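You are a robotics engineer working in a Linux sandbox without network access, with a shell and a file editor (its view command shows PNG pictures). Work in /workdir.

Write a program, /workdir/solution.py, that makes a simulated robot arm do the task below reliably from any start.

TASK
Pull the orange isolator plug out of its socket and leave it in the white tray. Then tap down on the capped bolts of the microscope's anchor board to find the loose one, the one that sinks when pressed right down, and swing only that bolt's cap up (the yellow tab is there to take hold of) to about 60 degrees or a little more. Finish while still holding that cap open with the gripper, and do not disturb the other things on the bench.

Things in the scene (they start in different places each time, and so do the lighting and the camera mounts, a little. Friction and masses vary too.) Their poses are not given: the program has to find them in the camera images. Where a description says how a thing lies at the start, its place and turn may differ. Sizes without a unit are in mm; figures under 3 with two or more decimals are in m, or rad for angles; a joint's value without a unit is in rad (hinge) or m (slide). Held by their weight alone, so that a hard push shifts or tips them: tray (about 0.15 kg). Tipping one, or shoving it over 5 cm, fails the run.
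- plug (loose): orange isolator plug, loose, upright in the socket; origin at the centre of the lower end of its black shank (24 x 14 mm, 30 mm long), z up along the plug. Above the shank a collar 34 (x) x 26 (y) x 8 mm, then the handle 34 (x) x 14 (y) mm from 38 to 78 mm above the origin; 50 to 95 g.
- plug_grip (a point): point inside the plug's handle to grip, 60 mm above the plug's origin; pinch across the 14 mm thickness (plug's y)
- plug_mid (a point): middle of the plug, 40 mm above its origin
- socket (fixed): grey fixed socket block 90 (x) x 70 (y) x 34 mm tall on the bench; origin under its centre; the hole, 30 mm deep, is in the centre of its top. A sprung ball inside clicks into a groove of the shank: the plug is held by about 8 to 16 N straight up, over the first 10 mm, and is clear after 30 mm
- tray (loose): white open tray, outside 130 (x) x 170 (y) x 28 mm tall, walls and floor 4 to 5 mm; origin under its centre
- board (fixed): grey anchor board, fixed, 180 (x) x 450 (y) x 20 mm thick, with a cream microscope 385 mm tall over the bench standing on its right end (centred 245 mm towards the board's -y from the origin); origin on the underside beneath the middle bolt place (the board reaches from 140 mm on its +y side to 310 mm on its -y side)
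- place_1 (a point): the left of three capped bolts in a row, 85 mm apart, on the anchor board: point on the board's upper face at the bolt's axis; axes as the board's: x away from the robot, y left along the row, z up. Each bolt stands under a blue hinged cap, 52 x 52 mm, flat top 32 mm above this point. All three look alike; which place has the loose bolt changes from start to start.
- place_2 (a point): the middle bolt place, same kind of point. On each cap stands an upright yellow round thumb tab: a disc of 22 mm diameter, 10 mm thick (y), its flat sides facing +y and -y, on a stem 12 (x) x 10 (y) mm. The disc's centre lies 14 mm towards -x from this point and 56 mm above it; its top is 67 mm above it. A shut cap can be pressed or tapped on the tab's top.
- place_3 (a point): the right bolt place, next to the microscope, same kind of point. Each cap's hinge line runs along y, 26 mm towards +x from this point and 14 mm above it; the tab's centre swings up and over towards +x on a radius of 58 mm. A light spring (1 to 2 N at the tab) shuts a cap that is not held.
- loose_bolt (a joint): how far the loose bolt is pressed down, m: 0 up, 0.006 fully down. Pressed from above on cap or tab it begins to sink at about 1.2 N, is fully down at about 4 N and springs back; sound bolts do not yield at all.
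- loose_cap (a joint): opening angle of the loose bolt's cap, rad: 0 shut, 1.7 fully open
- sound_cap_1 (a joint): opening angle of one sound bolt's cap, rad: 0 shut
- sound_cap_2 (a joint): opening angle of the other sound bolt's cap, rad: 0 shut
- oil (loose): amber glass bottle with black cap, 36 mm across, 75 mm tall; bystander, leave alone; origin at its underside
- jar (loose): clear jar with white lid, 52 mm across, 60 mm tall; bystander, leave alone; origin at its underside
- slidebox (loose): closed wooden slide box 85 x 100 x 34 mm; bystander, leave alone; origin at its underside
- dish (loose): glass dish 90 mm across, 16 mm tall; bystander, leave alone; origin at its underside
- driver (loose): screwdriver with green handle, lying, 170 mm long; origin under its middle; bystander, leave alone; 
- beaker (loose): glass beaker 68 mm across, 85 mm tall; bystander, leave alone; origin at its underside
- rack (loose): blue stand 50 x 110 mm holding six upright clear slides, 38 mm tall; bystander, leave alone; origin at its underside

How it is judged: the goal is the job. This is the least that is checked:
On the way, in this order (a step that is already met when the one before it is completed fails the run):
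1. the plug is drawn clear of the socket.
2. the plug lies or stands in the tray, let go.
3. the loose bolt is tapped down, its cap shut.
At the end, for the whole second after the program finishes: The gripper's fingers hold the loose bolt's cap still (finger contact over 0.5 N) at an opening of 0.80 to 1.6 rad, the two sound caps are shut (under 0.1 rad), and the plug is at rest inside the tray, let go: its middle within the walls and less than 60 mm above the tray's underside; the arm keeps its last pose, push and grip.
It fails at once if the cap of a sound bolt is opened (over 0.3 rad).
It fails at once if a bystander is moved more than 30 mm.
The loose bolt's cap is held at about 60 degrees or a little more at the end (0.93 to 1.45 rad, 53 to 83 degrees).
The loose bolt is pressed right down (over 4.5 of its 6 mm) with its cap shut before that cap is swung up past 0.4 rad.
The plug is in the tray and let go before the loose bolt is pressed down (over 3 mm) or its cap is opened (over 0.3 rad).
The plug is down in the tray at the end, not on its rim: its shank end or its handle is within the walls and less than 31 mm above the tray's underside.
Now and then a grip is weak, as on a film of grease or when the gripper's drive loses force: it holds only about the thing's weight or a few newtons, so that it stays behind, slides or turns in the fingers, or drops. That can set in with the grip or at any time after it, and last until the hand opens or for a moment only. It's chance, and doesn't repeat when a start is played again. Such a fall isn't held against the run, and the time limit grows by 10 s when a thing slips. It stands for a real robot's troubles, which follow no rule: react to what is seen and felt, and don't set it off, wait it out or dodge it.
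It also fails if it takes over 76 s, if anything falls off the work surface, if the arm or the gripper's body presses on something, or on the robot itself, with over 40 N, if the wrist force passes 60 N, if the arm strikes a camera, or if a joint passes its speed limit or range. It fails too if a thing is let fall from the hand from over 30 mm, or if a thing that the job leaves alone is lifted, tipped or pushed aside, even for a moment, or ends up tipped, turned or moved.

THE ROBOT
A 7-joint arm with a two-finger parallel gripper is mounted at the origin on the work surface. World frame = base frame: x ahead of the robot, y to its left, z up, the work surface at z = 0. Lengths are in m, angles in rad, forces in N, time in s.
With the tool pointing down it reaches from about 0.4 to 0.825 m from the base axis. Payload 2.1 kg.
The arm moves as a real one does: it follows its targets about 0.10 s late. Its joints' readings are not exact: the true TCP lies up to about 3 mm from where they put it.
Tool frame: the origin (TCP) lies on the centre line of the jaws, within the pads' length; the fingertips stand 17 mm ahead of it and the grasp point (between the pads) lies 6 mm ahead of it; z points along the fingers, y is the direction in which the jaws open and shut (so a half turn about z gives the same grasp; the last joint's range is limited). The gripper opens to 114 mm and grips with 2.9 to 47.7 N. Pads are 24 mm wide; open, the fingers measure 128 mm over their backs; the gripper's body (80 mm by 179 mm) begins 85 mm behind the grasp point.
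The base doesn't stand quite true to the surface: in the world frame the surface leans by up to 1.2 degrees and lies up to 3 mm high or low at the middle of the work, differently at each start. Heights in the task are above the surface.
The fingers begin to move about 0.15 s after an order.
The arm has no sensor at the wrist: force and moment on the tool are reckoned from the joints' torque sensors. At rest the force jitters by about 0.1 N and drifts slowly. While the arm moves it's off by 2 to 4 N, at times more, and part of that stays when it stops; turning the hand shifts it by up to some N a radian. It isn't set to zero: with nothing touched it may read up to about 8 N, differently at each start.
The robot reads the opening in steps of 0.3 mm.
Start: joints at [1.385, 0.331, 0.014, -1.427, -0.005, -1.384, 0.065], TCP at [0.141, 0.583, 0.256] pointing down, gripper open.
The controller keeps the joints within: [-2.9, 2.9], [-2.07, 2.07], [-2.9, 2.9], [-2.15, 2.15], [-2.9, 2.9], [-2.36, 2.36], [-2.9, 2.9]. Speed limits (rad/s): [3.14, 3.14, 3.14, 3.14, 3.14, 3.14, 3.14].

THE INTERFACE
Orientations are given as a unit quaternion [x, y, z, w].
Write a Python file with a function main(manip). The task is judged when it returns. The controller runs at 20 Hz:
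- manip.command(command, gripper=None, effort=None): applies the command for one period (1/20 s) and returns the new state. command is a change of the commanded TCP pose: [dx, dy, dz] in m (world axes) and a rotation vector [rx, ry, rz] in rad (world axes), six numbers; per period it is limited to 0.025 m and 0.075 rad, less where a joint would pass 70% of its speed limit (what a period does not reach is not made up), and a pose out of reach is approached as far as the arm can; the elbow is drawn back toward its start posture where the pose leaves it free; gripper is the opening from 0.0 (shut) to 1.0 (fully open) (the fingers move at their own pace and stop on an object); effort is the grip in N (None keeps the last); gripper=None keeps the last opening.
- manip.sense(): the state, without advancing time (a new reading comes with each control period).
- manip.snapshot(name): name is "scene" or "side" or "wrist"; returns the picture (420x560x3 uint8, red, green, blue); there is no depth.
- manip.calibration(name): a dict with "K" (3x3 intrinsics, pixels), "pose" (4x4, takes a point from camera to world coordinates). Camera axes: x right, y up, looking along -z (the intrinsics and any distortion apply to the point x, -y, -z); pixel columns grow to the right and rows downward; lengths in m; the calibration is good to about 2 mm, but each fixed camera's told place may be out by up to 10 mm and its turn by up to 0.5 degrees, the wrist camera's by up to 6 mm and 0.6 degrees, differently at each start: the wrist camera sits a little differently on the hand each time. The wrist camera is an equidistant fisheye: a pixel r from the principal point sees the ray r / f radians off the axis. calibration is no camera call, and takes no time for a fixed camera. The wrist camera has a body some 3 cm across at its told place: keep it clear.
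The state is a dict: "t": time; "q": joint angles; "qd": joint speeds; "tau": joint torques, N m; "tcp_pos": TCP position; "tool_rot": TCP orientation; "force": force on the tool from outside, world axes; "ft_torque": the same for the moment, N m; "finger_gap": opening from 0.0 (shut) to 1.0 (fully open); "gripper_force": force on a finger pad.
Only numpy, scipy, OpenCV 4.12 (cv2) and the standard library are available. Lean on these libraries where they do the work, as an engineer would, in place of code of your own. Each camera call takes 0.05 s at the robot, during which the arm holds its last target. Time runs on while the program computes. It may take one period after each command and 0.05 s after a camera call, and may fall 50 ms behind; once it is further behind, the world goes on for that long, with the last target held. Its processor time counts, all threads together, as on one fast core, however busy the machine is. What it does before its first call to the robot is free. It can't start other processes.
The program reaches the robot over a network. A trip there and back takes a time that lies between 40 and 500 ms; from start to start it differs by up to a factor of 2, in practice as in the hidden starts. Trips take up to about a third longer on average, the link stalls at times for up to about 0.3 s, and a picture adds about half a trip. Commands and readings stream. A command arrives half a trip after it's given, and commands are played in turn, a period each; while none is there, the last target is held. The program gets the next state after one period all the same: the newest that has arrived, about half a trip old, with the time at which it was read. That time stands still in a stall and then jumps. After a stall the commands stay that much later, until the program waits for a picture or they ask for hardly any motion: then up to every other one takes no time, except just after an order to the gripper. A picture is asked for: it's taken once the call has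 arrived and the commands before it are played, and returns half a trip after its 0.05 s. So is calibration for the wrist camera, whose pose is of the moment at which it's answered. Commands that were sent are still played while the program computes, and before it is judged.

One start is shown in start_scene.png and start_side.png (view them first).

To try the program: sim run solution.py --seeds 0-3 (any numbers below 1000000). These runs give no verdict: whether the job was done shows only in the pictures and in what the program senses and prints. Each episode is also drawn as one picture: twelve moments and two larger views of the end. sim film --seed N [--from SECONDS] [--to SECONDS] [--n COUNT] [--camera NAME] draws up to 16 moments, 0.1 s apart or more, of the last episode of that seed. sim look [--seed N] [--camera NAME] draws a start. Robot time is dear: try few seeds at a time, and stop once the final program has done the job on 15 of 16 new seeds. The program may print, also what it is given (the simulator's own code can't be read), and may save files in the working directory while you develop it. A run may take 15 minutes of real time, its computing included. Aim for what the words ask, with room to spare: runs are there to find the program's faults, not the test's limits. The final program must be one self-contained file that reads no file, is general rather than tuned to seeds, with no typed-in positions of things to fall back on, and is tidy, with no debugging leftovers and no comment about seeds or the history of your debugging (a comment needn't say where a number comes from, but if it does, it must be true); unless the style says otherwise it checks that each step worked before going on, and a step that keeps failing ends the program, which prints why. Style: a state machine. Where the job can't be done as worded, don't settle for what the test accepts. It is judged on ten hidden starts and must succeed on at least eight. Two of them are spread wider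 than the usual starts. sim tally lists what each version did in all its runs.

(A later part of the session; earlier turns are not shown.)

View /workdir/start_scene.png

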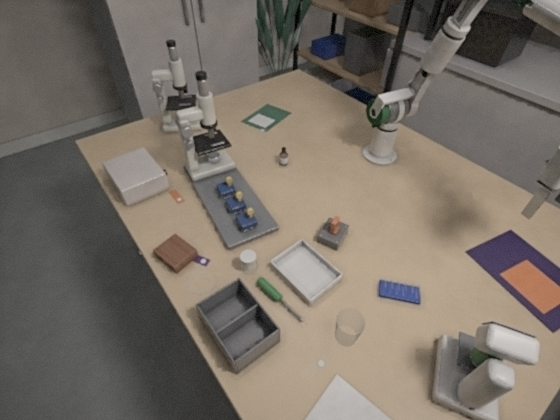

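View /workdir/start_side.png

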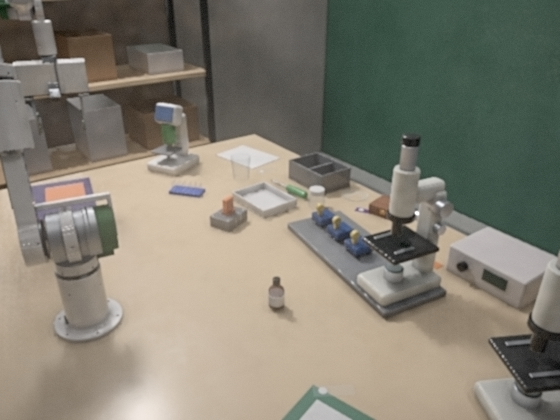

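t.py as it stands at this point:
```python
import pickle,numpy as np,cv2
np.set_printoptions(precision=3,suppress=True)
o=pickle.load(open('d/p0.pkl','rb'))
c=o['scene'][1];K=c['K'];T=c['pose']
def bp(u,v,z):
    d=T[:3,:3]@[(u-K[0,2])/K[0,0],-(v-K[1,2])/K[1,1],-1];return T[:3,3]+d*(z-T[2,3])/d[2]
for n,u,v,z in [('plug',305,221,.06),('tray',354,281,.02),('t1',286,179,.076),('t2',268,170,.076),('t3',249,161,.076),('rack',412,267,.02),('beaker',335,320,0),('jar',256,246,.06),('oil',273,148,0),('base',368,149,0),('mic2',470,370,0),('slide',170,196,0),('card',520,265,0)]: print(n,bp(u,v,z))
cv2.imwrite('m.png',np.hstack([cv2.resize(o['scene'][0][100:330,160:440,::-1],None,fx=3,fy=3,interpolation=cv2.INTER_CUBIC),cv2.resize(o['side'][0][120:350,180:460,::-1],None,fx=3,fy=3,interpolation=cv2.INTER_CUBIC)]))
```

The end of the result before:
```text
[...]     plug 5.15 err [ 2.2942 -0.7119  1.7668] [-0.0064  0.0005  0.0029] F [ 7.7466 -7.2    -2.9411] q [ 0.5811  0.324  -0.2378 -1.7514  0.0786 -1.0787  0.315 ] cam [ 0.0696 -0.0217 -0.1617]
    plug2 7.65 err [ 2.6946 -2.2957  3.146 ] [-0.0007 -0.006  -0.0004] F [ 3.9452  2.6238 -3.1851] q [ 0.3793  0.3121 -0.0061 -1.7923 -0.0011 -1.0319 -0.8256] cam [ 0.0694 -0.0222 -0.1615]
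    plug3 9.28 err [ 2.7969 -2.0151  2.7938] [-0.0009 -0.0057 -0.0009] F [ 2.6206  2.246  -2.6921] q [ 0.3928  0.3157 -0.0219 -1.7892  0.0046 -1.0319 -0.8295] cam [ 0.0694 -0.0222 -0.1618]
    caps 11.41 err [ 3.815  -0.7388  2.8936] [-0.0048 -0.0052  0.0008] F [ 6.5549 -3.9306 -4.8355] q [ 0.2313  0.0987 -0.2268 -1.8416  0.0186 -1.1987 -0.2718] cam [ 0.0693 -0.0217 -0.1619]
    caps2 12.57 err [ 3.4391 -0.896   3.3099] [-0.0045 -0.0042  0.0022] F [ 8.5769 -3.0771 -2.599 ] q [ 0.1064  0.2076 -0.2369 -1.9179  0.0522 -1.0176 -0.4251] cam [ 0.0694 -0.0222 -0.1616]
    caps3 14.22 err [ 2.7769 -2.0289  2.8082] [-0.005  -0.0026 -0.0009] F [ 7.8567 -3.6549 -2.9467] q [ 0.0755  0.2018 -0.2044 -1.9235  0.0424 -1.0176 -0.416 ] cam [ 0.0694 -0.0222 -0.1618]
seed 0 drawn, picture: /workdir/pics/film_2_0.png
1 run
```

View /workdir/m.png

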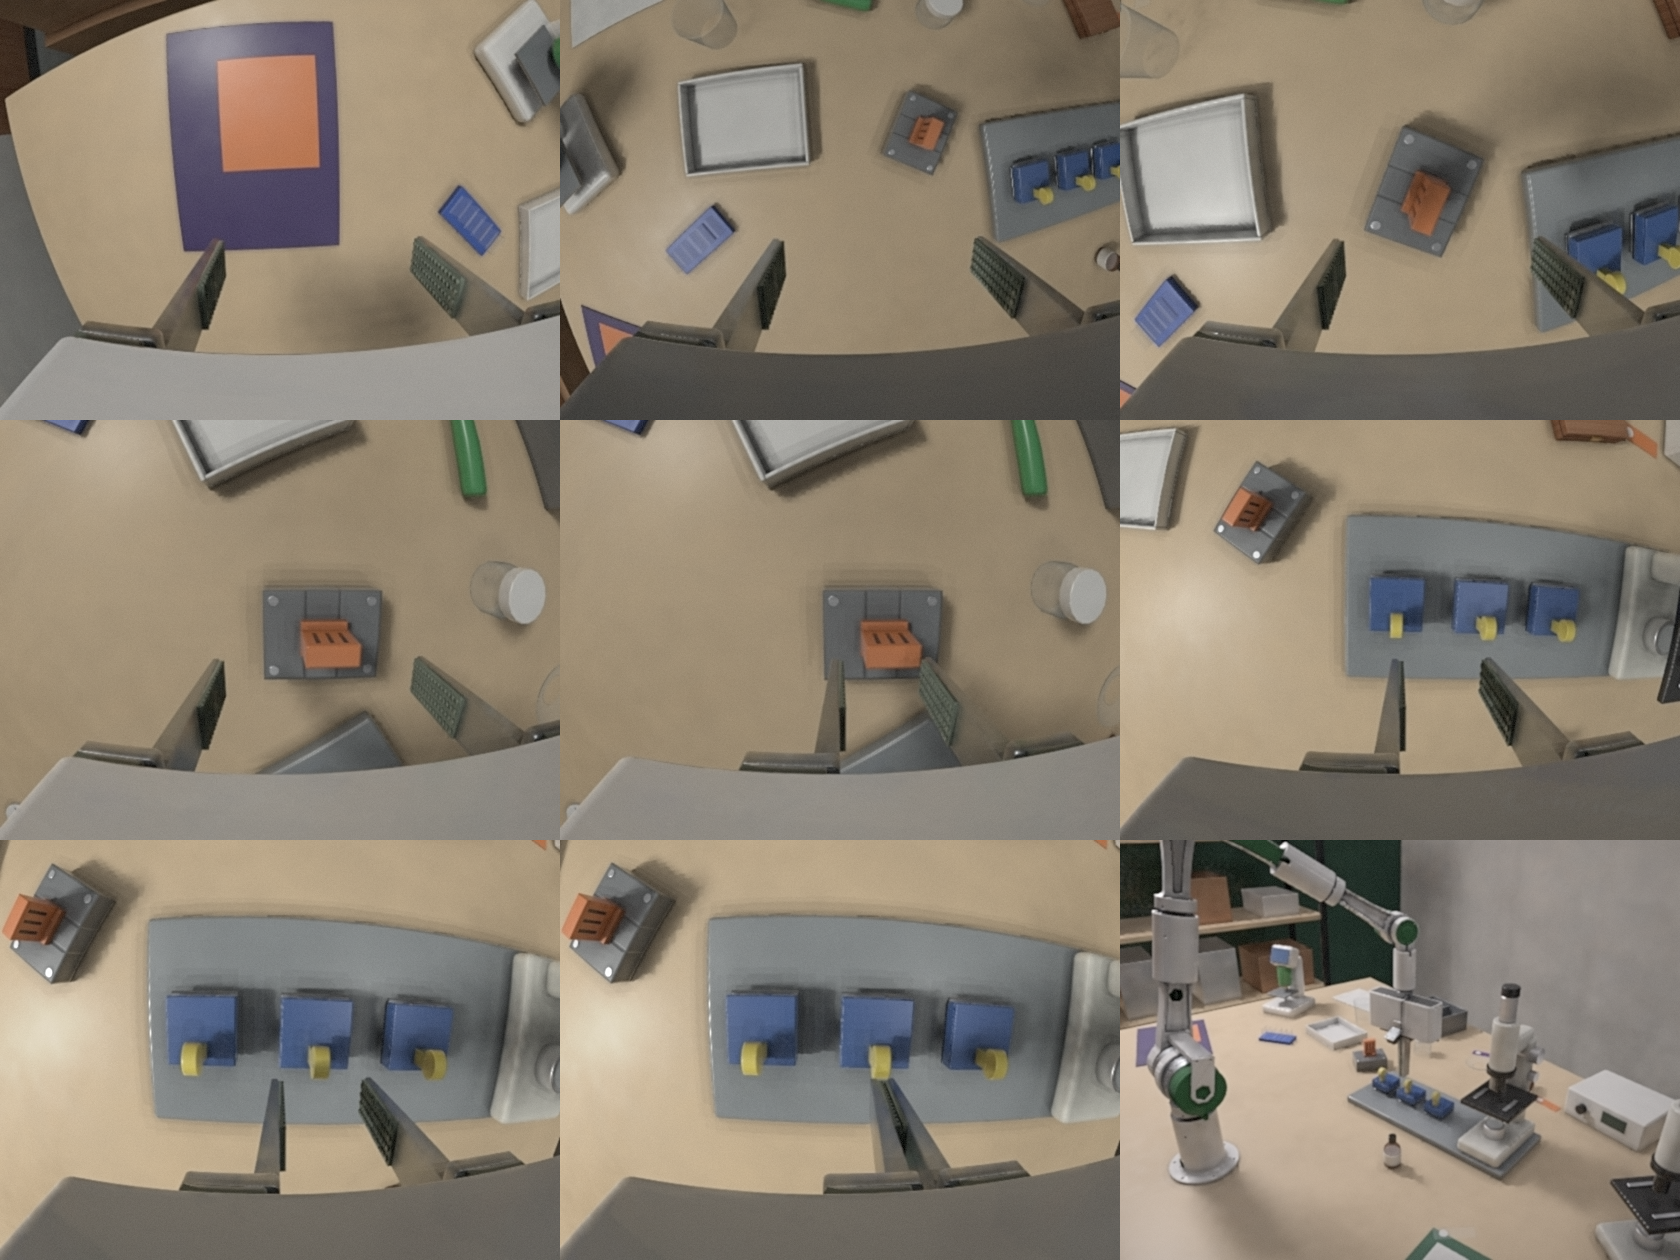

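```bash
cd /workdir; cat > t.py <<'E'
import pickle,numpy as np,cv2
np.set_printoptions(precision=2,suppress=True,linewidth=160)
p,l=pickle.load(open('d/p1.pkl','rb'))
for i,(c,s) in enumerate(l):
    if i<16 or i>45 and i<90 or i>200: print(i,round(s['t'],2),c*1e3,(s['tcp_pos']-c)*1e3,s['force'],round(s['finger_gap']*114,1),round(s['gripper_force'],1))
z=lambda im,x,y,w,h,f: cv2.resize(im[y:y+h,x:x+w,::-1],None,fx=f,fy=f,interpolation=cv2.INTER_CUBIC)
cv2.imwrite('m.png',np.vstack([z(p[3][1],150,150,340,200,5),z(p[7][1],150,140,340,200,5)]))
E
python3 t.py
```

View /workdir/m.png

```text
0 0.0 [138.   585.3  252.74] [0. 0. 0.] [ 2.    1.73 -2.77] 114.0 0.0
1 0.06 [138.   585.3  252.74] [0.01 0.01 0.01] [ 2.18  1.69 -2.77] 114.0 0.0
2 0.1 [138.   585.3  252.74] [0.   0.02 0.02] [ 2.12  1.55 -2.7 ] 114.0 0.0
3 0.15 [138.   585.3  252.74] [0.01 0.02 0.03] [ 2.04  1.65 -2.78] 114.0 0.0
4 0.19 [138.   585.3  252.74] [0.01 0.03 0.03] [ 2.05  1.6  -2.67] 114.0 0.0
5 0.25 [138.   585.3  252.74] [0.01 0.03 0.04] [ 1.88  1.38 -2.77] 114.0 0.0
6 0.62 [138.32 584.96 252.77] [-0.31  0.39  0.02] [ 1.85  1.17 -2.85] 114.0 0.0
7 0.67 [139.28 583.93 252.85] [-1.27  1.42 -0.07] [ 1.85  1.23 -2.75] 114.0 0.0
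8 0.71 [140.88 582.21 252.99] [-2.87  3.13 -0.21] [ 1.85  1.12 -2.81] 114.0 0.0
9 0.76 [143.1  579.82 253.18] [-5.09  5.52 -0.4 ] [ 1.94  1.28 -2.81] 114.0 0.0
10 0.82 [145.95 576.76 253.43] [-7.79  8.47 -0.58] [ 2.06  1.69 -2.82] 114.0 0.0
11 0.86 [149.4  573.05 253.73] [-10.98  12.    -0.35] [ 2.47  0.66 -2.75] 114.0 0.0
12 0.91 [153.45 568.7  254.09] [-13.88  15.3    0.38] [ 0.92  2.14 -3.69] 114.0 0.0
13 0.97 [158.07 563.73 254.49] [-14.45  16.31   0.81] [ 1.07  3.81 -3.57] 114.0 0.0
14 1.02 [163.26 558.16 254.94] [-15.77  17.82   0.91] [ 2.59  3.36 -3.43] 114.0 0.0
15 1.06 [168.98 552.01 255.44] [-18.94  21.5    0.76] [ 0.81  3.06 -3.38] 114.0 0.0
46 2.62 [429.93 271.57 278.25] [-22.17  20.52   0.44] [ 7.23 -4.28 -4.48] 114.0 0.0
47 2.67 [434.55 266.6  278.65] [-20.23  18.35   0.64] [ 7.41 -2.69 -3.59] 114.0 0.0
48 2.72 [438.6  262.25 279.  ] [-19.1   17.11   0.74] [ 6.86 -2.84 -5.03] 114.0 0.0
49 2.77 [442.05 258.54 279.31] [-15.86  13.5    1.04] [ 6.83 -3.27 -3.97] 114.0 0.0
50 2.83 [444.9  255.48 279.55] [-13.37  11.15   1.36] [ 7.33 -5.56 -2.05] 114.0 0.0
51 2.85 [447.12 253.09 279.75] [-13.13  11.2    1.43] [ 7.43 -6.23 -3.87] 114.0 0.0
52 2.92 [448.72 251.38 279.89] [-8.89  7.58  1.85] [ 8.53 -3.96 -3.87] 114.0 0.0
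53 2.98 [449.68 250.34 279.97] [-5.53  4.55  2.14] [ 8.17 -3.48 -4.07] 114.0 0.0
54 3.02 [450. 250. 280.] [-3.09  2.01  2.36] [ 7.73 -5.52 -4.77] 114.0 0.0
55 3.06 [450. 250. 280.] [-0.87 -0.25  2.56] [11.06 -4.65 -4.67] 114.0 0.0
56 3.12 [450. 250. 280.] [ 1.18 -1.98  2.69] [ 8.89 -5.29 -4.57] 114.0 0.0
57 3.15 [450. 250. 280.] [ 1.88 -2.43  2.71] [ 8.27 -6.8  -4.9 ] 114.0 0.0
58 3.23 [450. 250. 280.] [ 2.62 -2.64  2.62] [ 8.1  -6.74 -3.22] 114.0 0.0
59 3.27 [450. 250. 280.] [ 2.76 -2.36  2.41] [ 8.08 -6.52 -3.01] 114.0 0.0
60 3.33 [450. 250. 280.] [ 2.92 -1.75  2.2 ] [ 7.75 -6.65 -3.31] 114.0 0.0
61 3.71 [450.34 249.41 278.98] [ 2.96 -0.25  4.39] [ 7.17 -5.66 -4.51] 114.0 0.0
62 3.75 [451.35 247.64 275.94] [1.87 1.26 7.36] [ 7.12 -5.2  -5.29] 114.0 0.0
63 3.81 [453.01 244.76 270.96] [ 0.11  3.84 12.21] [ 7.4  -5.93 -4.58] 114.0 0.0
64 3.86 [455.27 240.83 264.19] [-2.3   7.32 18.45] [ 6.93 -6.27 -3.12] 114.0 0.0
65 3.91 [458.07 235.96 255.8 ] [-4.44 11.32 25.1 ] [ 7.98 -4.99 -2.95] 114.0 0.0
66 3.96 [461.33 230.29 246.02] [-6.65 15.   31.72] [ 6.56 -4.76 -1.7 ] 114.0 0.0
67 4.02 [464.96 223.97 235.13] [-8.03 17.26 37.13] [ 7.18 -2.65 -1.47] 114.0 0.0
68 4.06 [468.86 217.18 223.41] [-9.67 20.21 43.06] [ 7.7  -3.77 -1.46] 114.0 0.0
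69 4.11 [472.94 210.09 211.19] [-11.1   22.06  46.92] [ 8.98 -6.27 -2.32] 114.0 0.0
70 4.16 [477.06 202.91 198.81] [-12.79  24.17  51.25] [ 8.1  -4.51 -1.68] 114.0 0.0
71 4.22 [481.14 195.82 186.59] [-13.35  25.8   51.99] [ 9.56 -4.69 -1.63] 114.0 0.0
72 4.27 [485.04 189.03 174.87] [-12.94  26.13  52.28] [ 8.07 -5.99 -3.45] 114.0 0.0
73 4.31 [488.67 182.71 163.98] [-13.32  26.98  53.13] [ 7.98 -5.78 -4.18] 114.0 0.0
74 4.36 [491.93 177.04 154.2 ] [-12.64  25.77  50.57] [ 7.69 -5.96 -3.83] 114.0 0.0
75 4.42 [494.73 172.17 145.81] [-10.79  22.19  44.87] [ 8.34 -4.15 -3.36] 114.0 0.0
76 4.46 [496.99 168.24 139.04] [-10.11  20.2   42.64] [ 9.32 -6.09 -1.36] 114.0 0.0
77 4.48 [498.65 165.36 134.06] [-9.85 19.73 42.51] [ 7.23 -4.14 -1.08] 114.0 0.0
78 4.54 [499.66 163.59 131.02] [-6.69 14.05 33.88] [ 8.22 -4.33 -2.62] 114.0 0.0
79 4.61 [500. 163. 130.] [-2.96  6.74 23.04] [ 6.13 -4.47 -2.95] 114.0 0.0
80 4.66 [500. 163. 130.] [-0.42  1.44 15.86] [ 7.79 -6.37 -3.52] 114.0 0.0
81 4.71 [500. 163. 130.] [ 1.24 -1.41 10.27] [ 8.95 -5.68 -1.05] 114.0 0.0
82 4.76 [500. 163. 130.] [ 2.27 -3.01  6.48] [ 9.12 -6.62 -4.47] 114.0 0.0
83 4.82 [500. 163. 130.] [ 2.81 -3.42  4.36] [ 7.94 -6.29 -3.25] 114.0 0.0
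84 4.87 [500. 163. 130.] [ 2.96 -2.87  3.79] [ 7.53 -6.9  -3.05] 114.0 0.0
85 4.91 [500. 163. 130.] [ 3.05 -2.41  3.49] [ 7.96 -6.46 -3.28] 114.0 0.0
86 5.28 [500.02 163.   129.97] [ 2.4  -1.35  1.75] [ 7.74 -7.22 -2.59] 114.0 0.0
87 5.33 [500.07 163.   129.86] [ 2.4  -1.5   1.95] [ 7.86 -6.6  -3.51] 114.0 0.0
88 5.38 [500.15 163.   129.69] [ 2.39 -1.66  2.33] [ 7.81 -6.08 -2.63] 114.0 0.0
89 5.43 [500.27 163.   129.46] [ 2.39 -1.75  2.74] [ 7.81 -6.97 -3.04] 114.0 0.0
201 12.03 [454.9  -84.87 121.62] [ 2.31 21.81 37.52] [ 7.84 -4.38 -3.37] 45.7 0.0
202 12.08 [455. -86. 120.] [ 2.82 14.13 26.83] [ 7.76 -2.37 -1.09] 45.7 0.0
203 12.12 [455. -86. 120.] [ 3.3   8.21 19.2 ] [ 8.67 -3.39 -4.08] 45.7 0.0
204 12.18 [455. -86. 120.] [ 3.84  1.75 12.42] [ 7.24 -4.01 -5.33] 45.7 0.0
205 12.22 [455. -86. 120.] [ 3.69 -0.9   8.37] [ 7.16 -3.64 -2.99] 45.7 0.0
206 12.28 [455. -86. 120.] [ 3.49 -2.77  5.02] [ 6.35 -2.34 -2.47] 45.7 0.0
207 12.32 [455. -86. 120.] [ 3.4  -3.55  4.43] [ 6.64 -1.14 -2.15] 45.7 0.0
208 12.38 [455. -86. 120.] [ 3.42 -3.56  4.15] [ 6.59 -1.57 -1.15] 45.7 0.0
209 12.73 [455. -86. 120.] [ 3.2  -1.12  3.1 ] [ 8.64 -2.8  -2.91] 45.7 0.0
210 12.78 [455. -86. 120.] [ 3.13 -1.28  3.08] [ 9.25 -2.12 -3.01] 45.7 0.0
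211 12.81 [455. -86. 120.] [ 3.09 -1.4   3.06] [ 9.69 -1.88 -3.04] 45.7 0.0
212 12.88 [455. -86. 120.] [ 3.01 -1.63  2.98] [ 9.42 -2.56 -2.65] 45.7 0.0
213 12.93 [455. -86. 120.] [ 2.95 -1.73  2.86] [ 9.28 -2.99 -2.62] 45.7 0.0
214 12.97 [455. -86. 120.] [ 2.9  -1.81  2.75] [ 9.75 -3.41 -2.6 ] 43.4 0.0
215 13.03 [455. -86. 120.] [ 2.85 -1.9   2.62] [ 9.57 -3.53 -2.55] 38.2 0.0
216 13.08 [455. -86. 120.] [ 2.79 -1.97  2.48] [10.04 -3.04 -1.98] 31.0 0.0
217 13.14 [455. -86. 120.] [ 2.75 -2.03  2.35] [ 9.83 -3.35 -2.3 ] 23.3 0.0
218 13.18 [455. -86. 120.] [ 2.72 -2.05  2.27] [ 9.56 -3.03 -2.15] 17.5 0.0
219 13.24 [455. -86. 120.] [ 2.69 -2.08  2.14] [ 9.35 -3.54 -2.45] 9.8 0.0
220 13.29 [455. -86. 120.] [ 2.66 -2.09  2.03] [ 9.2  -4.03 -2.55] 3.7 0.0
221 13.34 [455. -86. 120.] [ 2.64 -2.1   1.91] [ 8.42 -3.82 -2.27] 1.4 0.0
222 13.38 [455. -86. 120.] [ 2.61 -2.1   1.82] [ 8.6  -3.81 -2.44] 0.6 0.0
223 13.44 [455. -86. 120.] [ 2.58 -2.08  1.78] [ 7.81 -3.34 -2.4 ] 0.6 0.0
224 13.49 [455. -86. 120.] [ 2.62 -2.08  1.9 ] [ 7.57 -3.39 -2.35] 0.6 0.0
225 13.53 [455. -86. 120.] [ 2.64 -2.08  2.  ] [ 7.69 -3.15 -2.07] 0.6 0.0
226 13.59 [455. -86. 120.] [ 2.69 -2.07  2.21] [ 8.11 -3.64 -2.5 ] 0.6 0.0
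227 13.64 [455. -86. 120.] [ 2.71 -2.06  2.35] [ 8.02 -4.48 -3.09] 0.6 0.0
228 13.69 [455. -86. 120.] [ 2.74 -2.06  2.47] [ 8.19 -4.02 -2.75] 0.6 0.0
229 13.74 [455. -86. 120.] [ 2.75 -2.05  2.56] [ 8.57 -4.24 -3.15] 0.6 0.0
230 13.79 [455. -86. 120.] [ 2.77 -2.05  2.64] [ 8.4  -4.03 -3.24] 0.6 0.0
231 13.84 [455. -86. 120.] [ 2.77 -2.04  2.69] [ 8.4  -4.1  -3.22] 0.6 0.0
232 13.89 [455. -86. 120.] [ 2.78 -2.03  2.73] [ 8.35 -3.56 -3.04] 0.6 0.0
233 13.94 [455. -86. 120.] [ 2.78 -2.03  2.76] [ 7.89 -3.76 -3.06] 0.6 0.0
234 13.97 [455. -86. 120.] [ 2.78 -2.03  2.77] [ 7.83 -3.76 -2.93] 0.6 0.0
```

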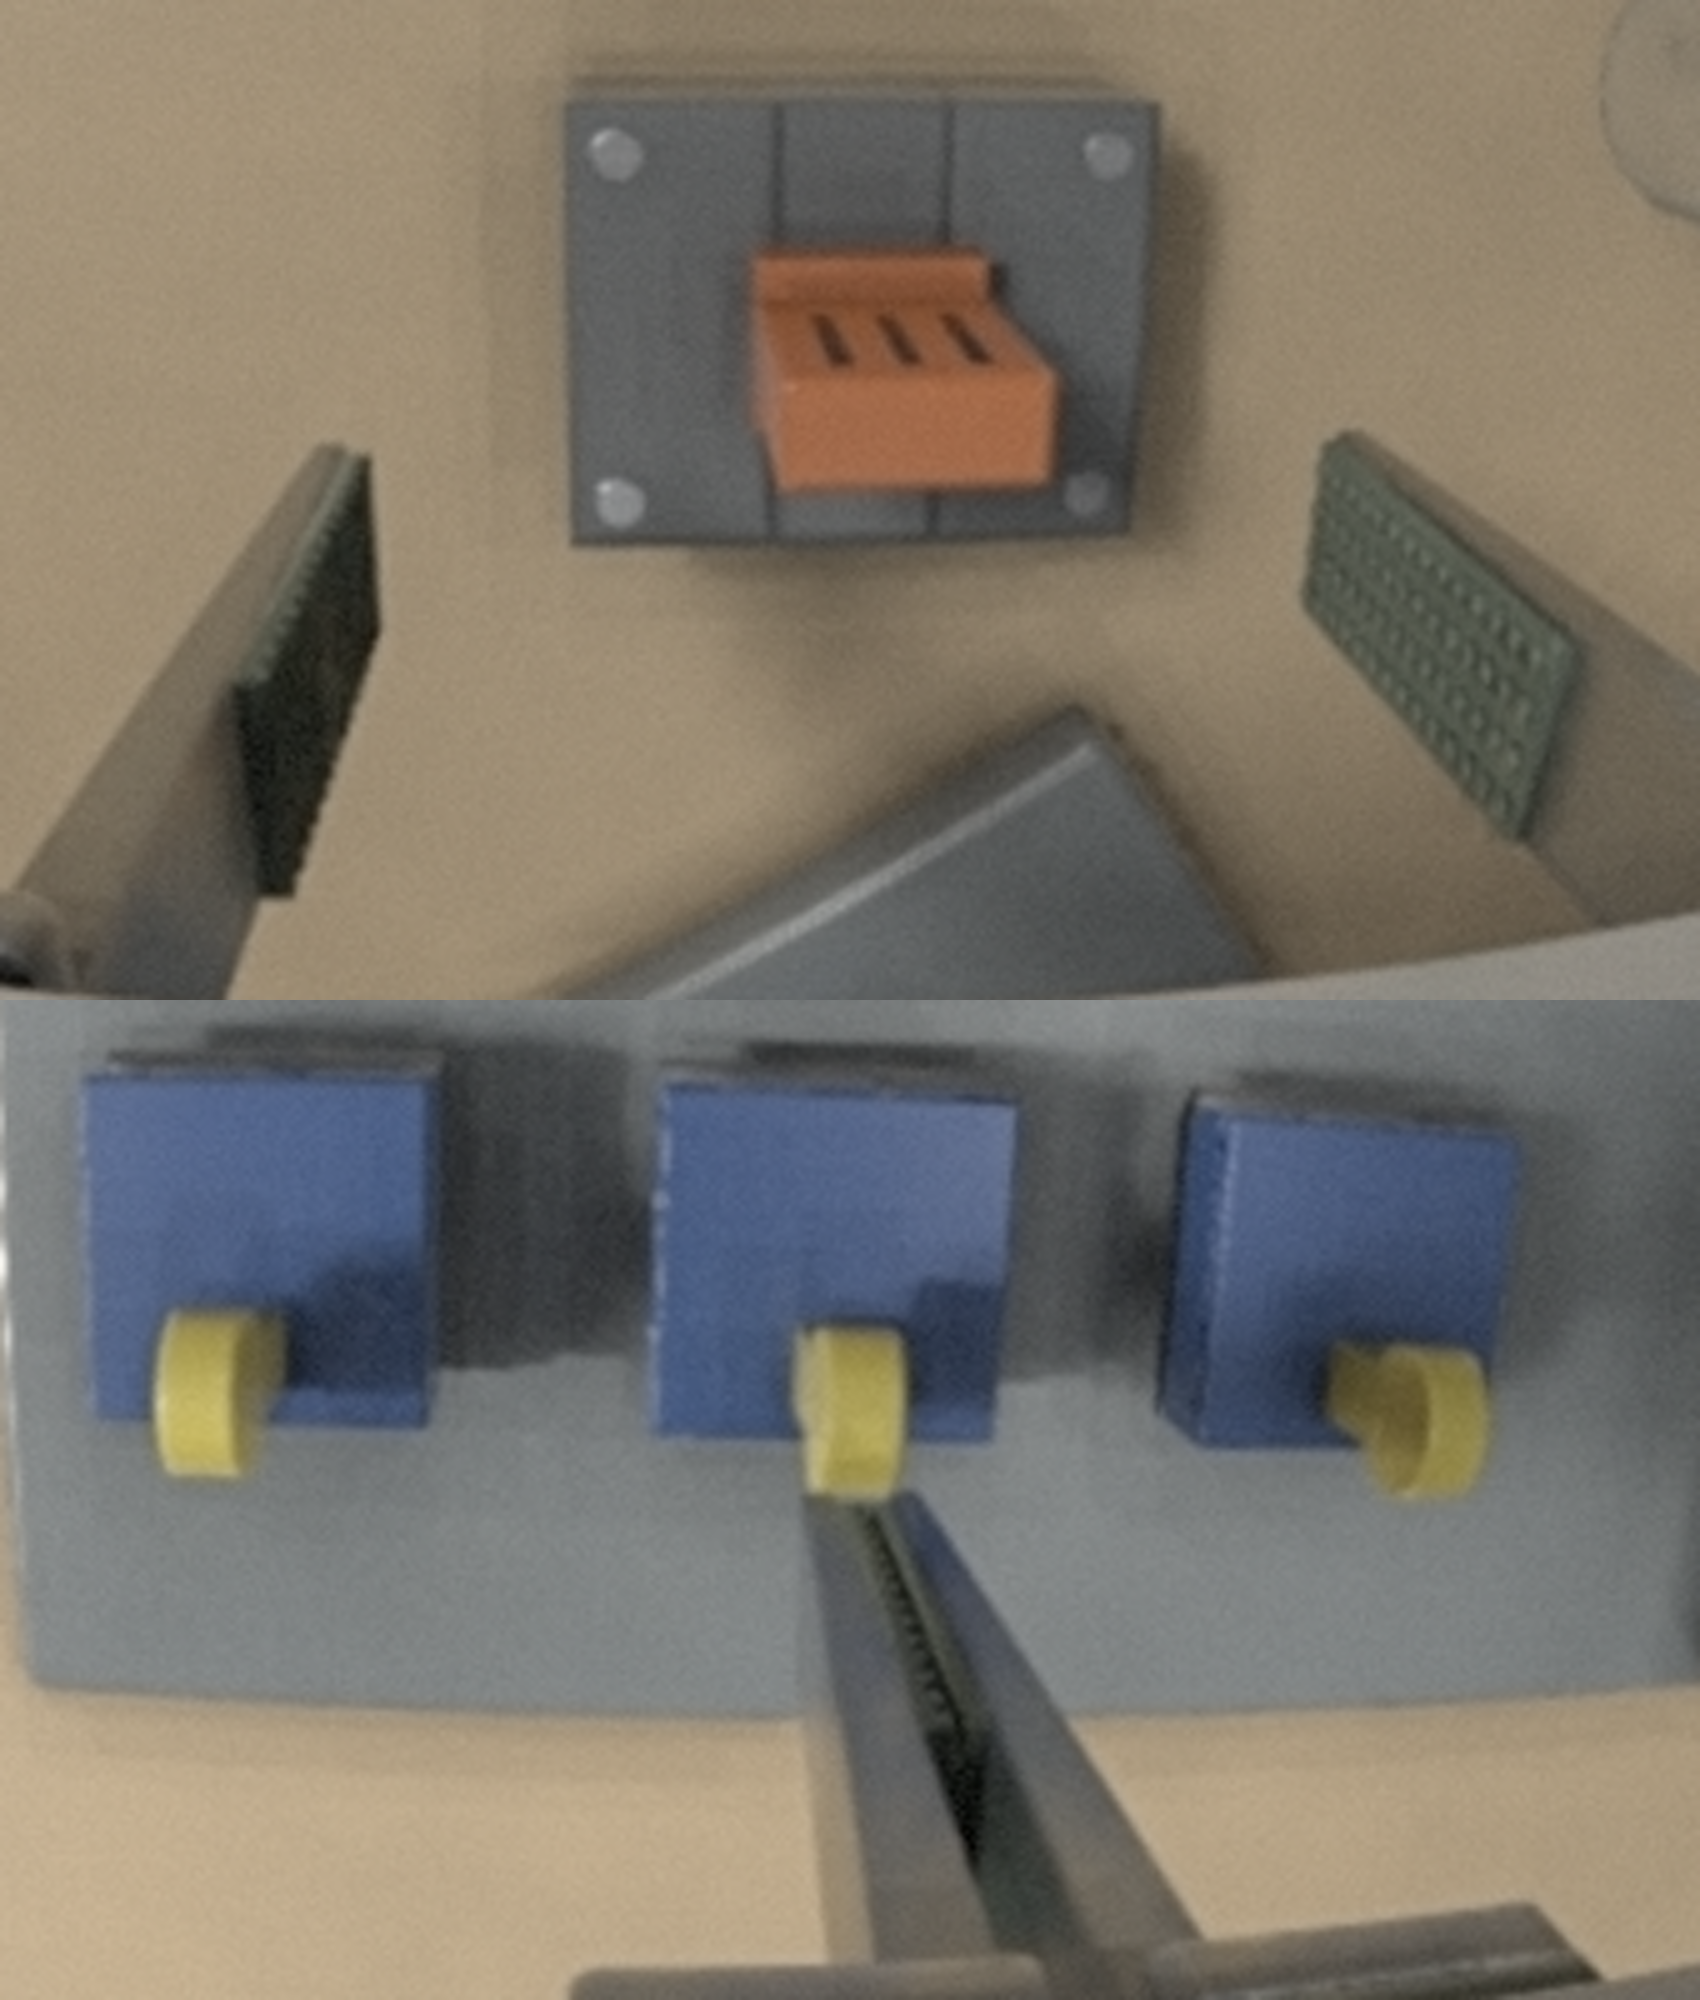

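```bash
cd /workdir; mkdir -p d/look; for s in $(seq 0 23); do f=$(sim look --seed $s | awk '{print $2}'); cp $f d/look/scene_$s.png; done;  for s in $(seq 0 11); do f=$(sim look --seed $s --camera wrist| awk '{print $2}'); cp $f d/look/wrist_$s.png; done
python3 -c "
import cv2,numpy as np
I=[cv2.imread(f'd/look/scene_{i}.png')[40:380,110:500] for i in range(4,24)]
cv2.imwrite('m.png',np.vstack([np.hstack(I[i:i+5]) for i in range(0,20,5)]))
I=[cv2.imread(f'd/look/wrist_{i}.png')[170:400] for i in range(12)]
cv2.imwrite('m2.png',np.vstack([np.hstack(I[i:i+3]) for i in range(0,12,3)]))"; sim tally
```

View /workdir/m.png

View /workdir/m2.png

```text
version 1, probe0.py: 1 runs, on seeds 0; peak wrist force 0 N, highest fall 0 mm, largest shift of a thing to be left alone 0 mm
version 2, probe1.py: 1 runs, on seeds 0; peak wrist force 1 N, highest fall 0 mm, largest shift of a thing to be left alone 0 mm
The program as it stands hasn't run.
```

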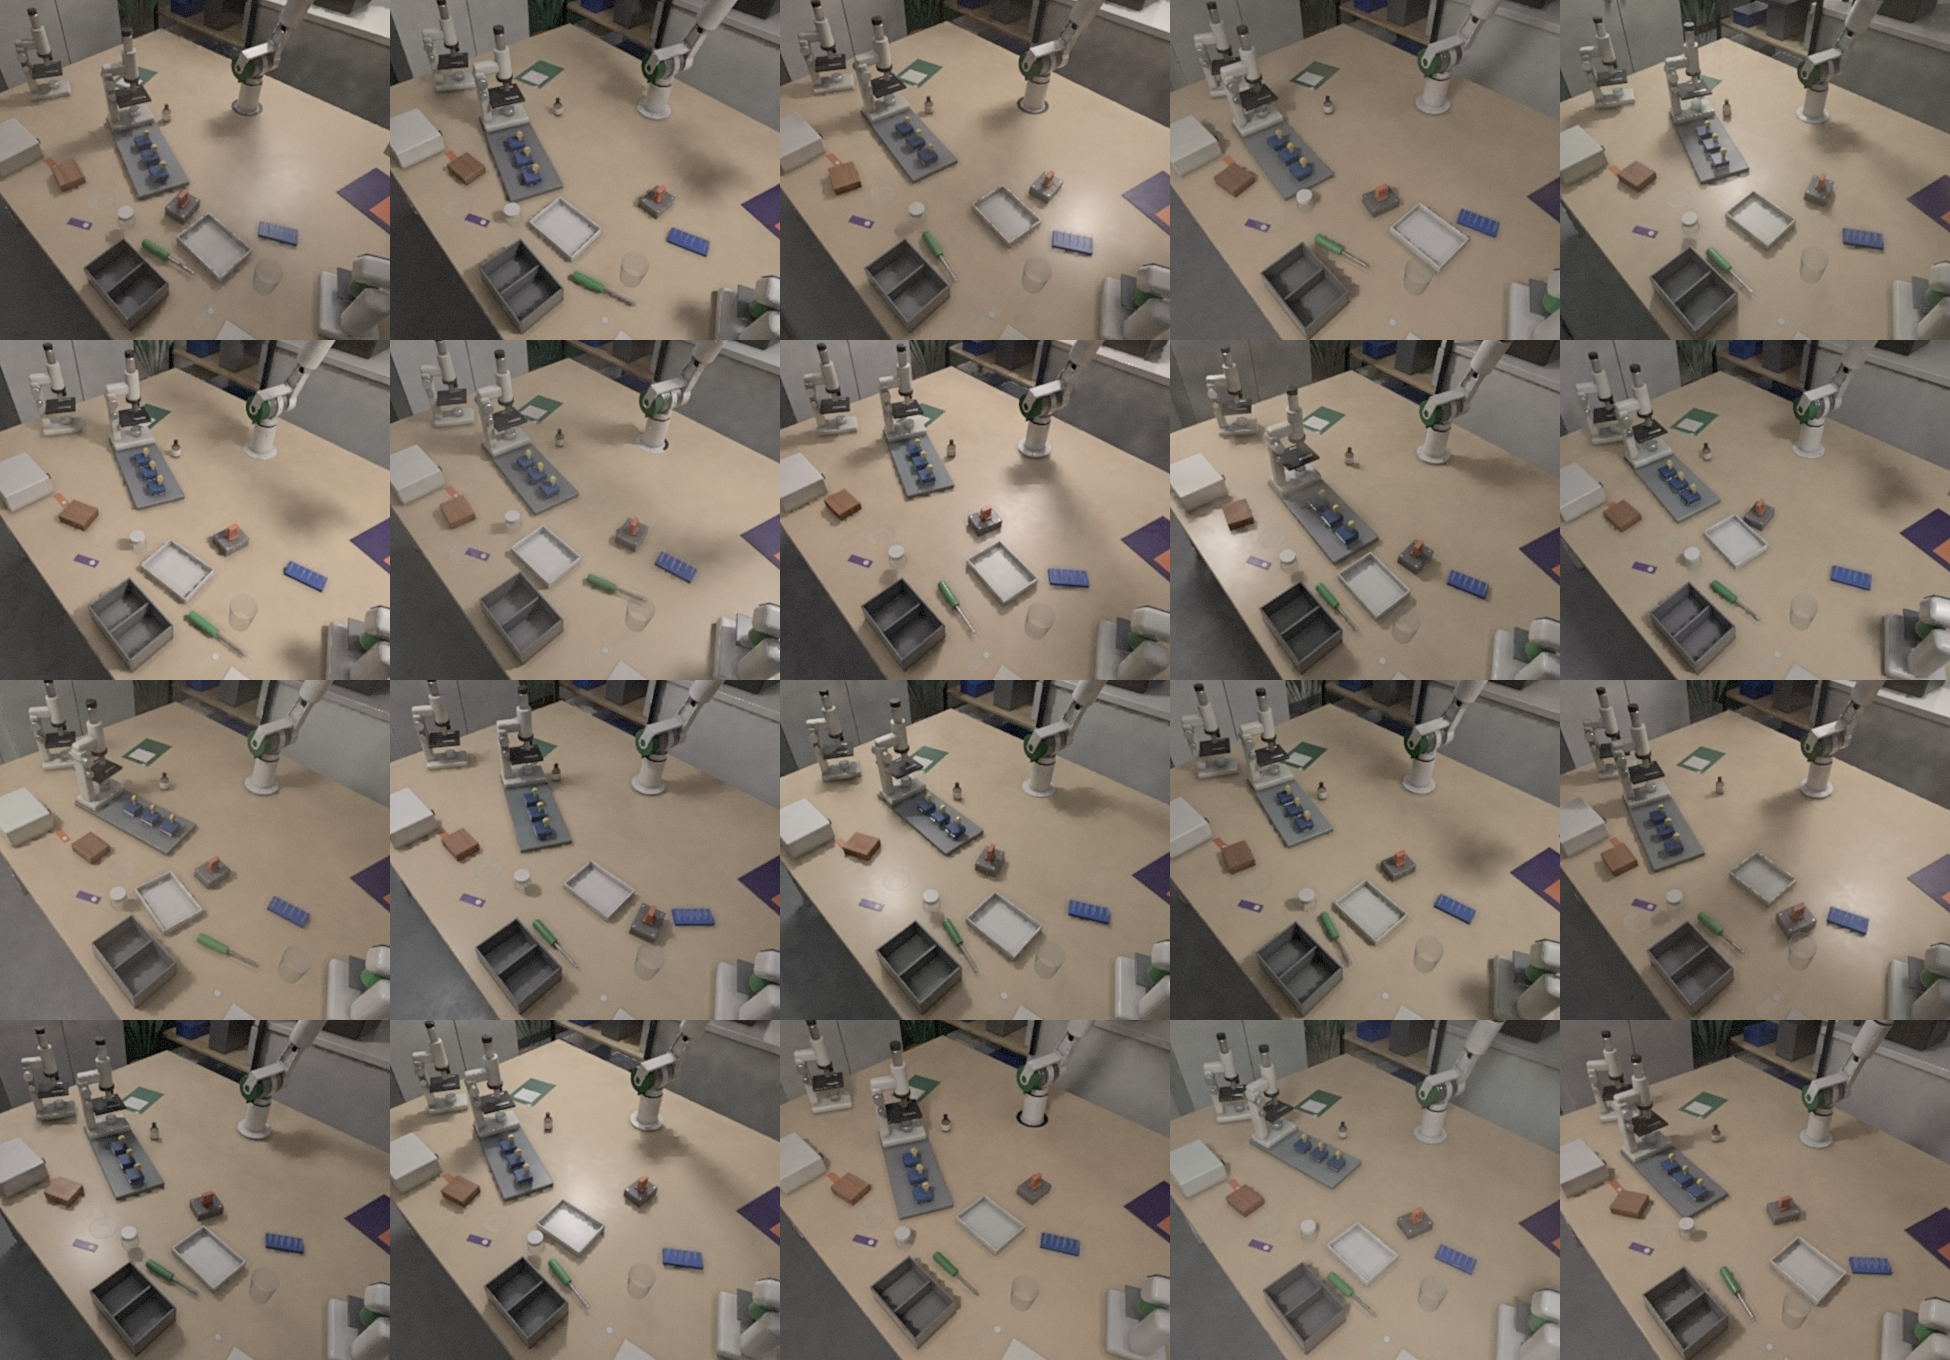

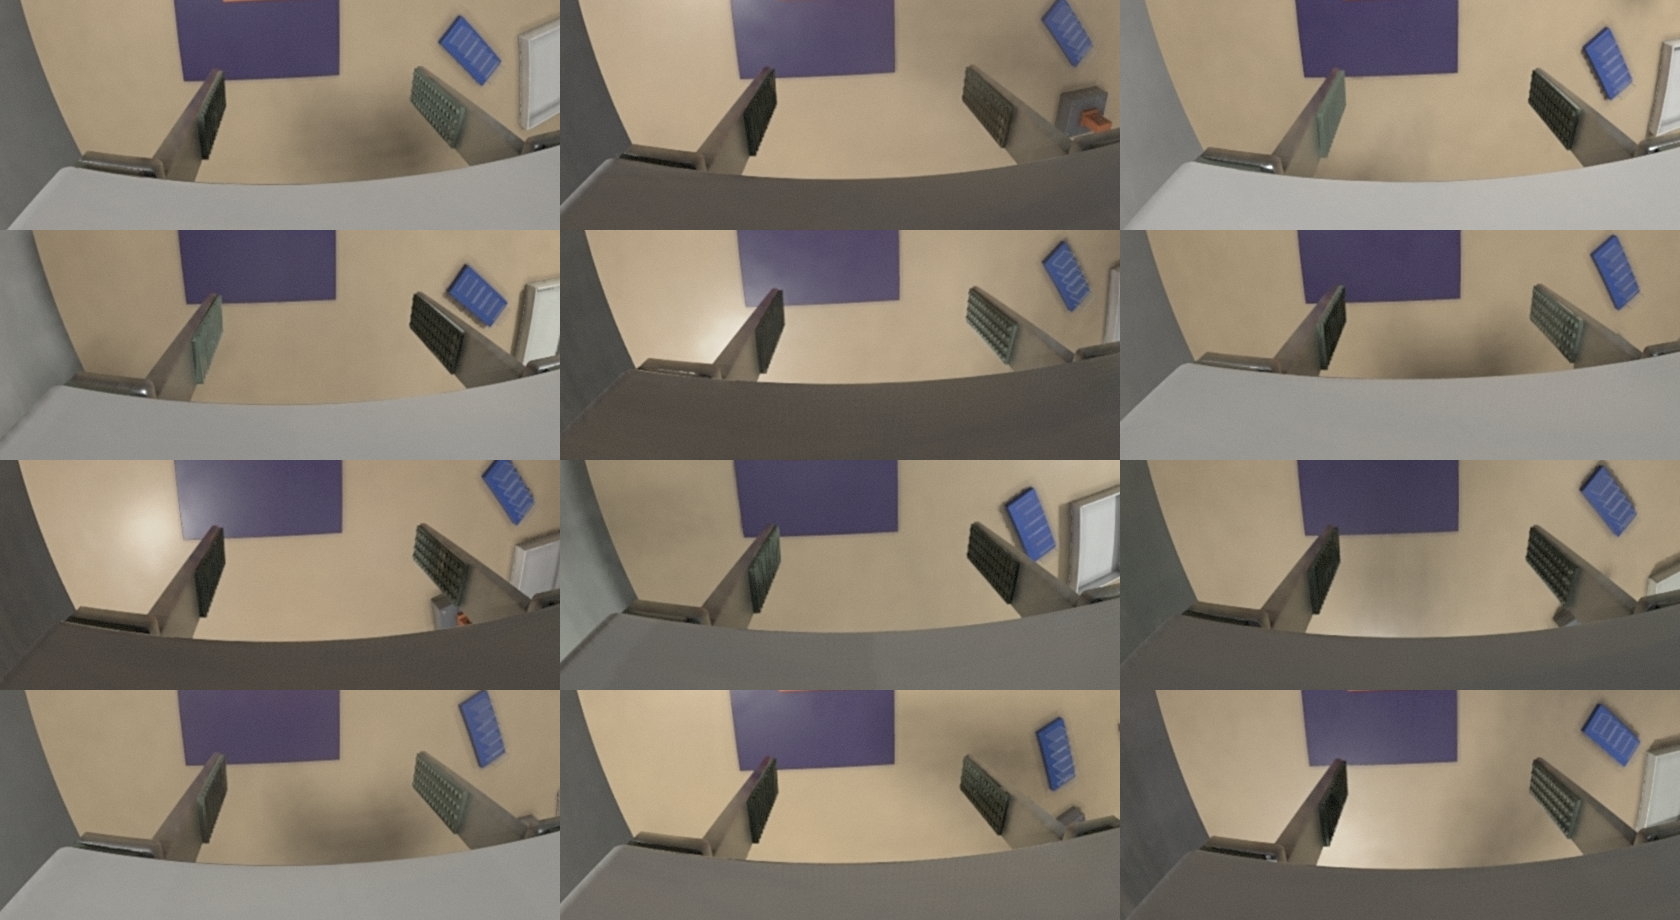

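```bash
cd /workdir; cat > t.py <<'E'
import pickle,numpy as np,cv2
from scipy.spatial.transform import Rotation as R
from scipy.optimize import least_squares
np.set_printoptions(precision=2,suppress=True,linewidth=160)
p,l=pickle.load(open('d/p1.pkl','rb'))
def TT(st):
    T=np.eye(4);T[:3,:3]=R.from_quat(st['tool_rot']).as_matrix();T[:3,3]=st['tcp_pos'];return T
K=p[0][2]['K'];M=np.linalg.inv(TT(p[0][3]))@p[0][2]['pose']
def proj(P,T):
    c=(P-T[:3,3])@T[:3,:3]*[1,-1,-1];r=np.hypot(c[:,0],c[:,1]);th=np.arctan2(r,c[:,2]);return c[:,:2]*(th/r*K[0,0])[:,None]+K[:2,2]
out=[]
for k in (1,4):
  im=cv2.resize(p[k][1][...,::-1],None,fx=5,fy=5,interpolation=cv2.INTER_CUBIC);g=p[k][3]['finger_gap']*.057
  for s in(-1,1):
    P=np.array([[-.012,s*g,.017],[.012,s*g,.017],[.012,s*g,-.025],[-.012,s*g,-.025]])
    cv2.polylines(im,[np.int32(proj(P,M)*5+2)],True,(0,0,255))
  out.append(im[1100:1750,800:2500])
cv2.imwrite('m.png',np.vstack(out))
def hsv(im,x,y): 
    c=im[y-1:y+2,x-1:x+2].mean((0,1)); return c, cv2.cvtColor(np.uint8([[c]]),cv2.COLOR_RGB2HSV)[0,0]
for n,k,x,y in [('plugtop',3,333,237),('plugside',3,310,217),('table',3,200,150),('sock',3,280,210),('tab',7,320,220),('tabside',7,422,218),('cap',7,310,180),('board',7,300,120),('tray',1,185,120),('slidebox',5,440,10),('card',0,270,110)]: print(n,hsv(p[k][1],x,y))
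E
python3 t.py
```

View /workdir/m.png

```text
plugtop (array([161.33, 104.33,  72.44]), array([ 11, 141, 161], dtype=uint8))
plugside (array([133.22,  84.44,  57.33]), array([ 11, 146, 133], dtype=uint8))
table (array([162.44, 145.44, 120.11]), array([ 18,  66, 162], dtype=uint8))
sock (array([94.  , 94.78, 94.33]), array([ 0,  0, 94], dtype=uint8))
tab (array([172.33, 160.33,  88.11]), array([ 26, 125, 172], dtype=uint8))
tabside (array([88.89, 80.56, 44.89]), array([ 25, 127,  88], dtype=uint8))
cap (array([ 80.44,  97.89, 134.56]), array([111, 103, 134], dtype=uint8))
board (array([130.78, 135.  , 135.22]), array([ 90,   9, 135], dtype=uint8))
tray (array([165.  , 164.67, 160.11]), array([ 24,   8, 165], dtype=uint8))
slidebox (array([94.56, 64.33, 45.11]), array([ 12, 133,  94], dtype=uint8))
card (array([193.56, 134.11, 104.11]), array([ 10, 118, 193], dtype=uint8))
```

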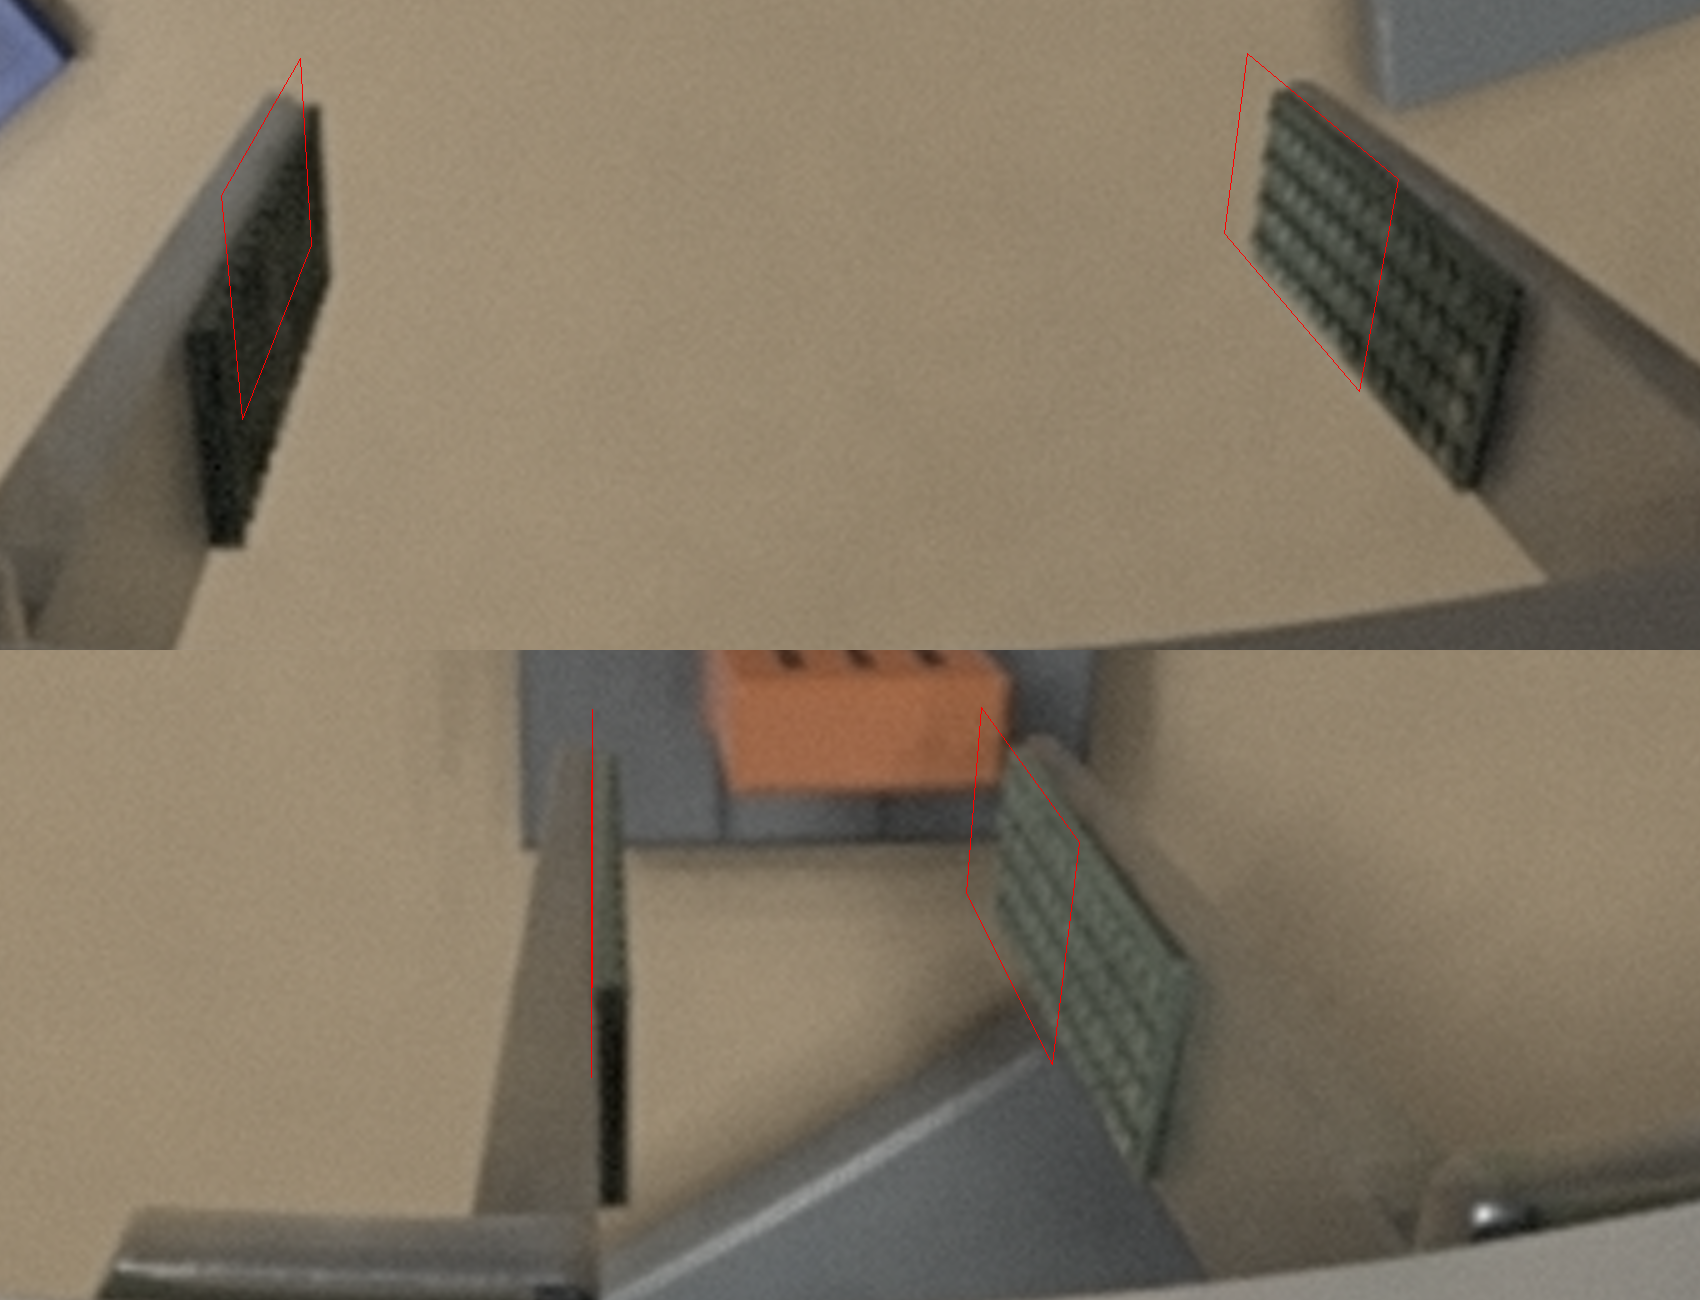

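```bash
cd /workdir; cat >> t.py <<'E'
obs=[(1,-1,1,0,318,106),(1,-1,-1,0,330,275),(1,-1,-1,1,243,546),(1,-1,1,1,218,330),(1,1,1,0,1272,97),(1,1,-1,0,1253,243),(1,1,-1,1,1462,490),(1,1,1,1,1515,290),
(4,-1,1,0,618,105),(4,-1,1,1,626,338),(4,-1,-1,1,626,553),(4,1,1,0,1006,105),(4,1,-1,0,995,255),(4,1,-1,1,1140,528),(4,1,1,1,1187,315)]
def res(x):
    T=M.copy();T[:3,3]+=x[:3]*1e-3;T[:3,:3]=R.from_rotvec(x[3:6]*.01).as_matrix()@T[:3,:3]
    P=np.array([[a*x[6+r]*1e-3,s*(p[k][3]['finger_gap']*.057+x[9]*1e-3),.017-r*x[8]*1e-3] for k,s,a,r,_,_ in obs])
    return np.r_[(proj(P,T)-[[(o[4]+798)/5,(o[5]+1098)/5] for o in obs]).ravel(),x[3:6]*.7]
r=least_squares(res,[0,0,0,0,0,0,12,12,60,0]);print(r.x,r.fun)
E
python3 t.py | tail -3
```

```text
card (array([193.56, 134.11, 104.11]), array([ 10, 118, 193], dtype=uint8))
[ 3.06 -5.36  1.17 -1.27  0.32  0.09 10.21 10.94 58.79  0.73] [ 0.49  0.26 -0.   -1.71 -0.48  0.31 -0.34  0.31  0.02 -0.45 -0.24  0.67  0.41  0.07 -0.8  -0.28 -0.81  0.51  0.69 -0.36  0.32  0.25  1.03 -0.59  0.54  0.79
  0.95 -0.05 -1.57  0.2  -0.89  0.23  0.06]
```

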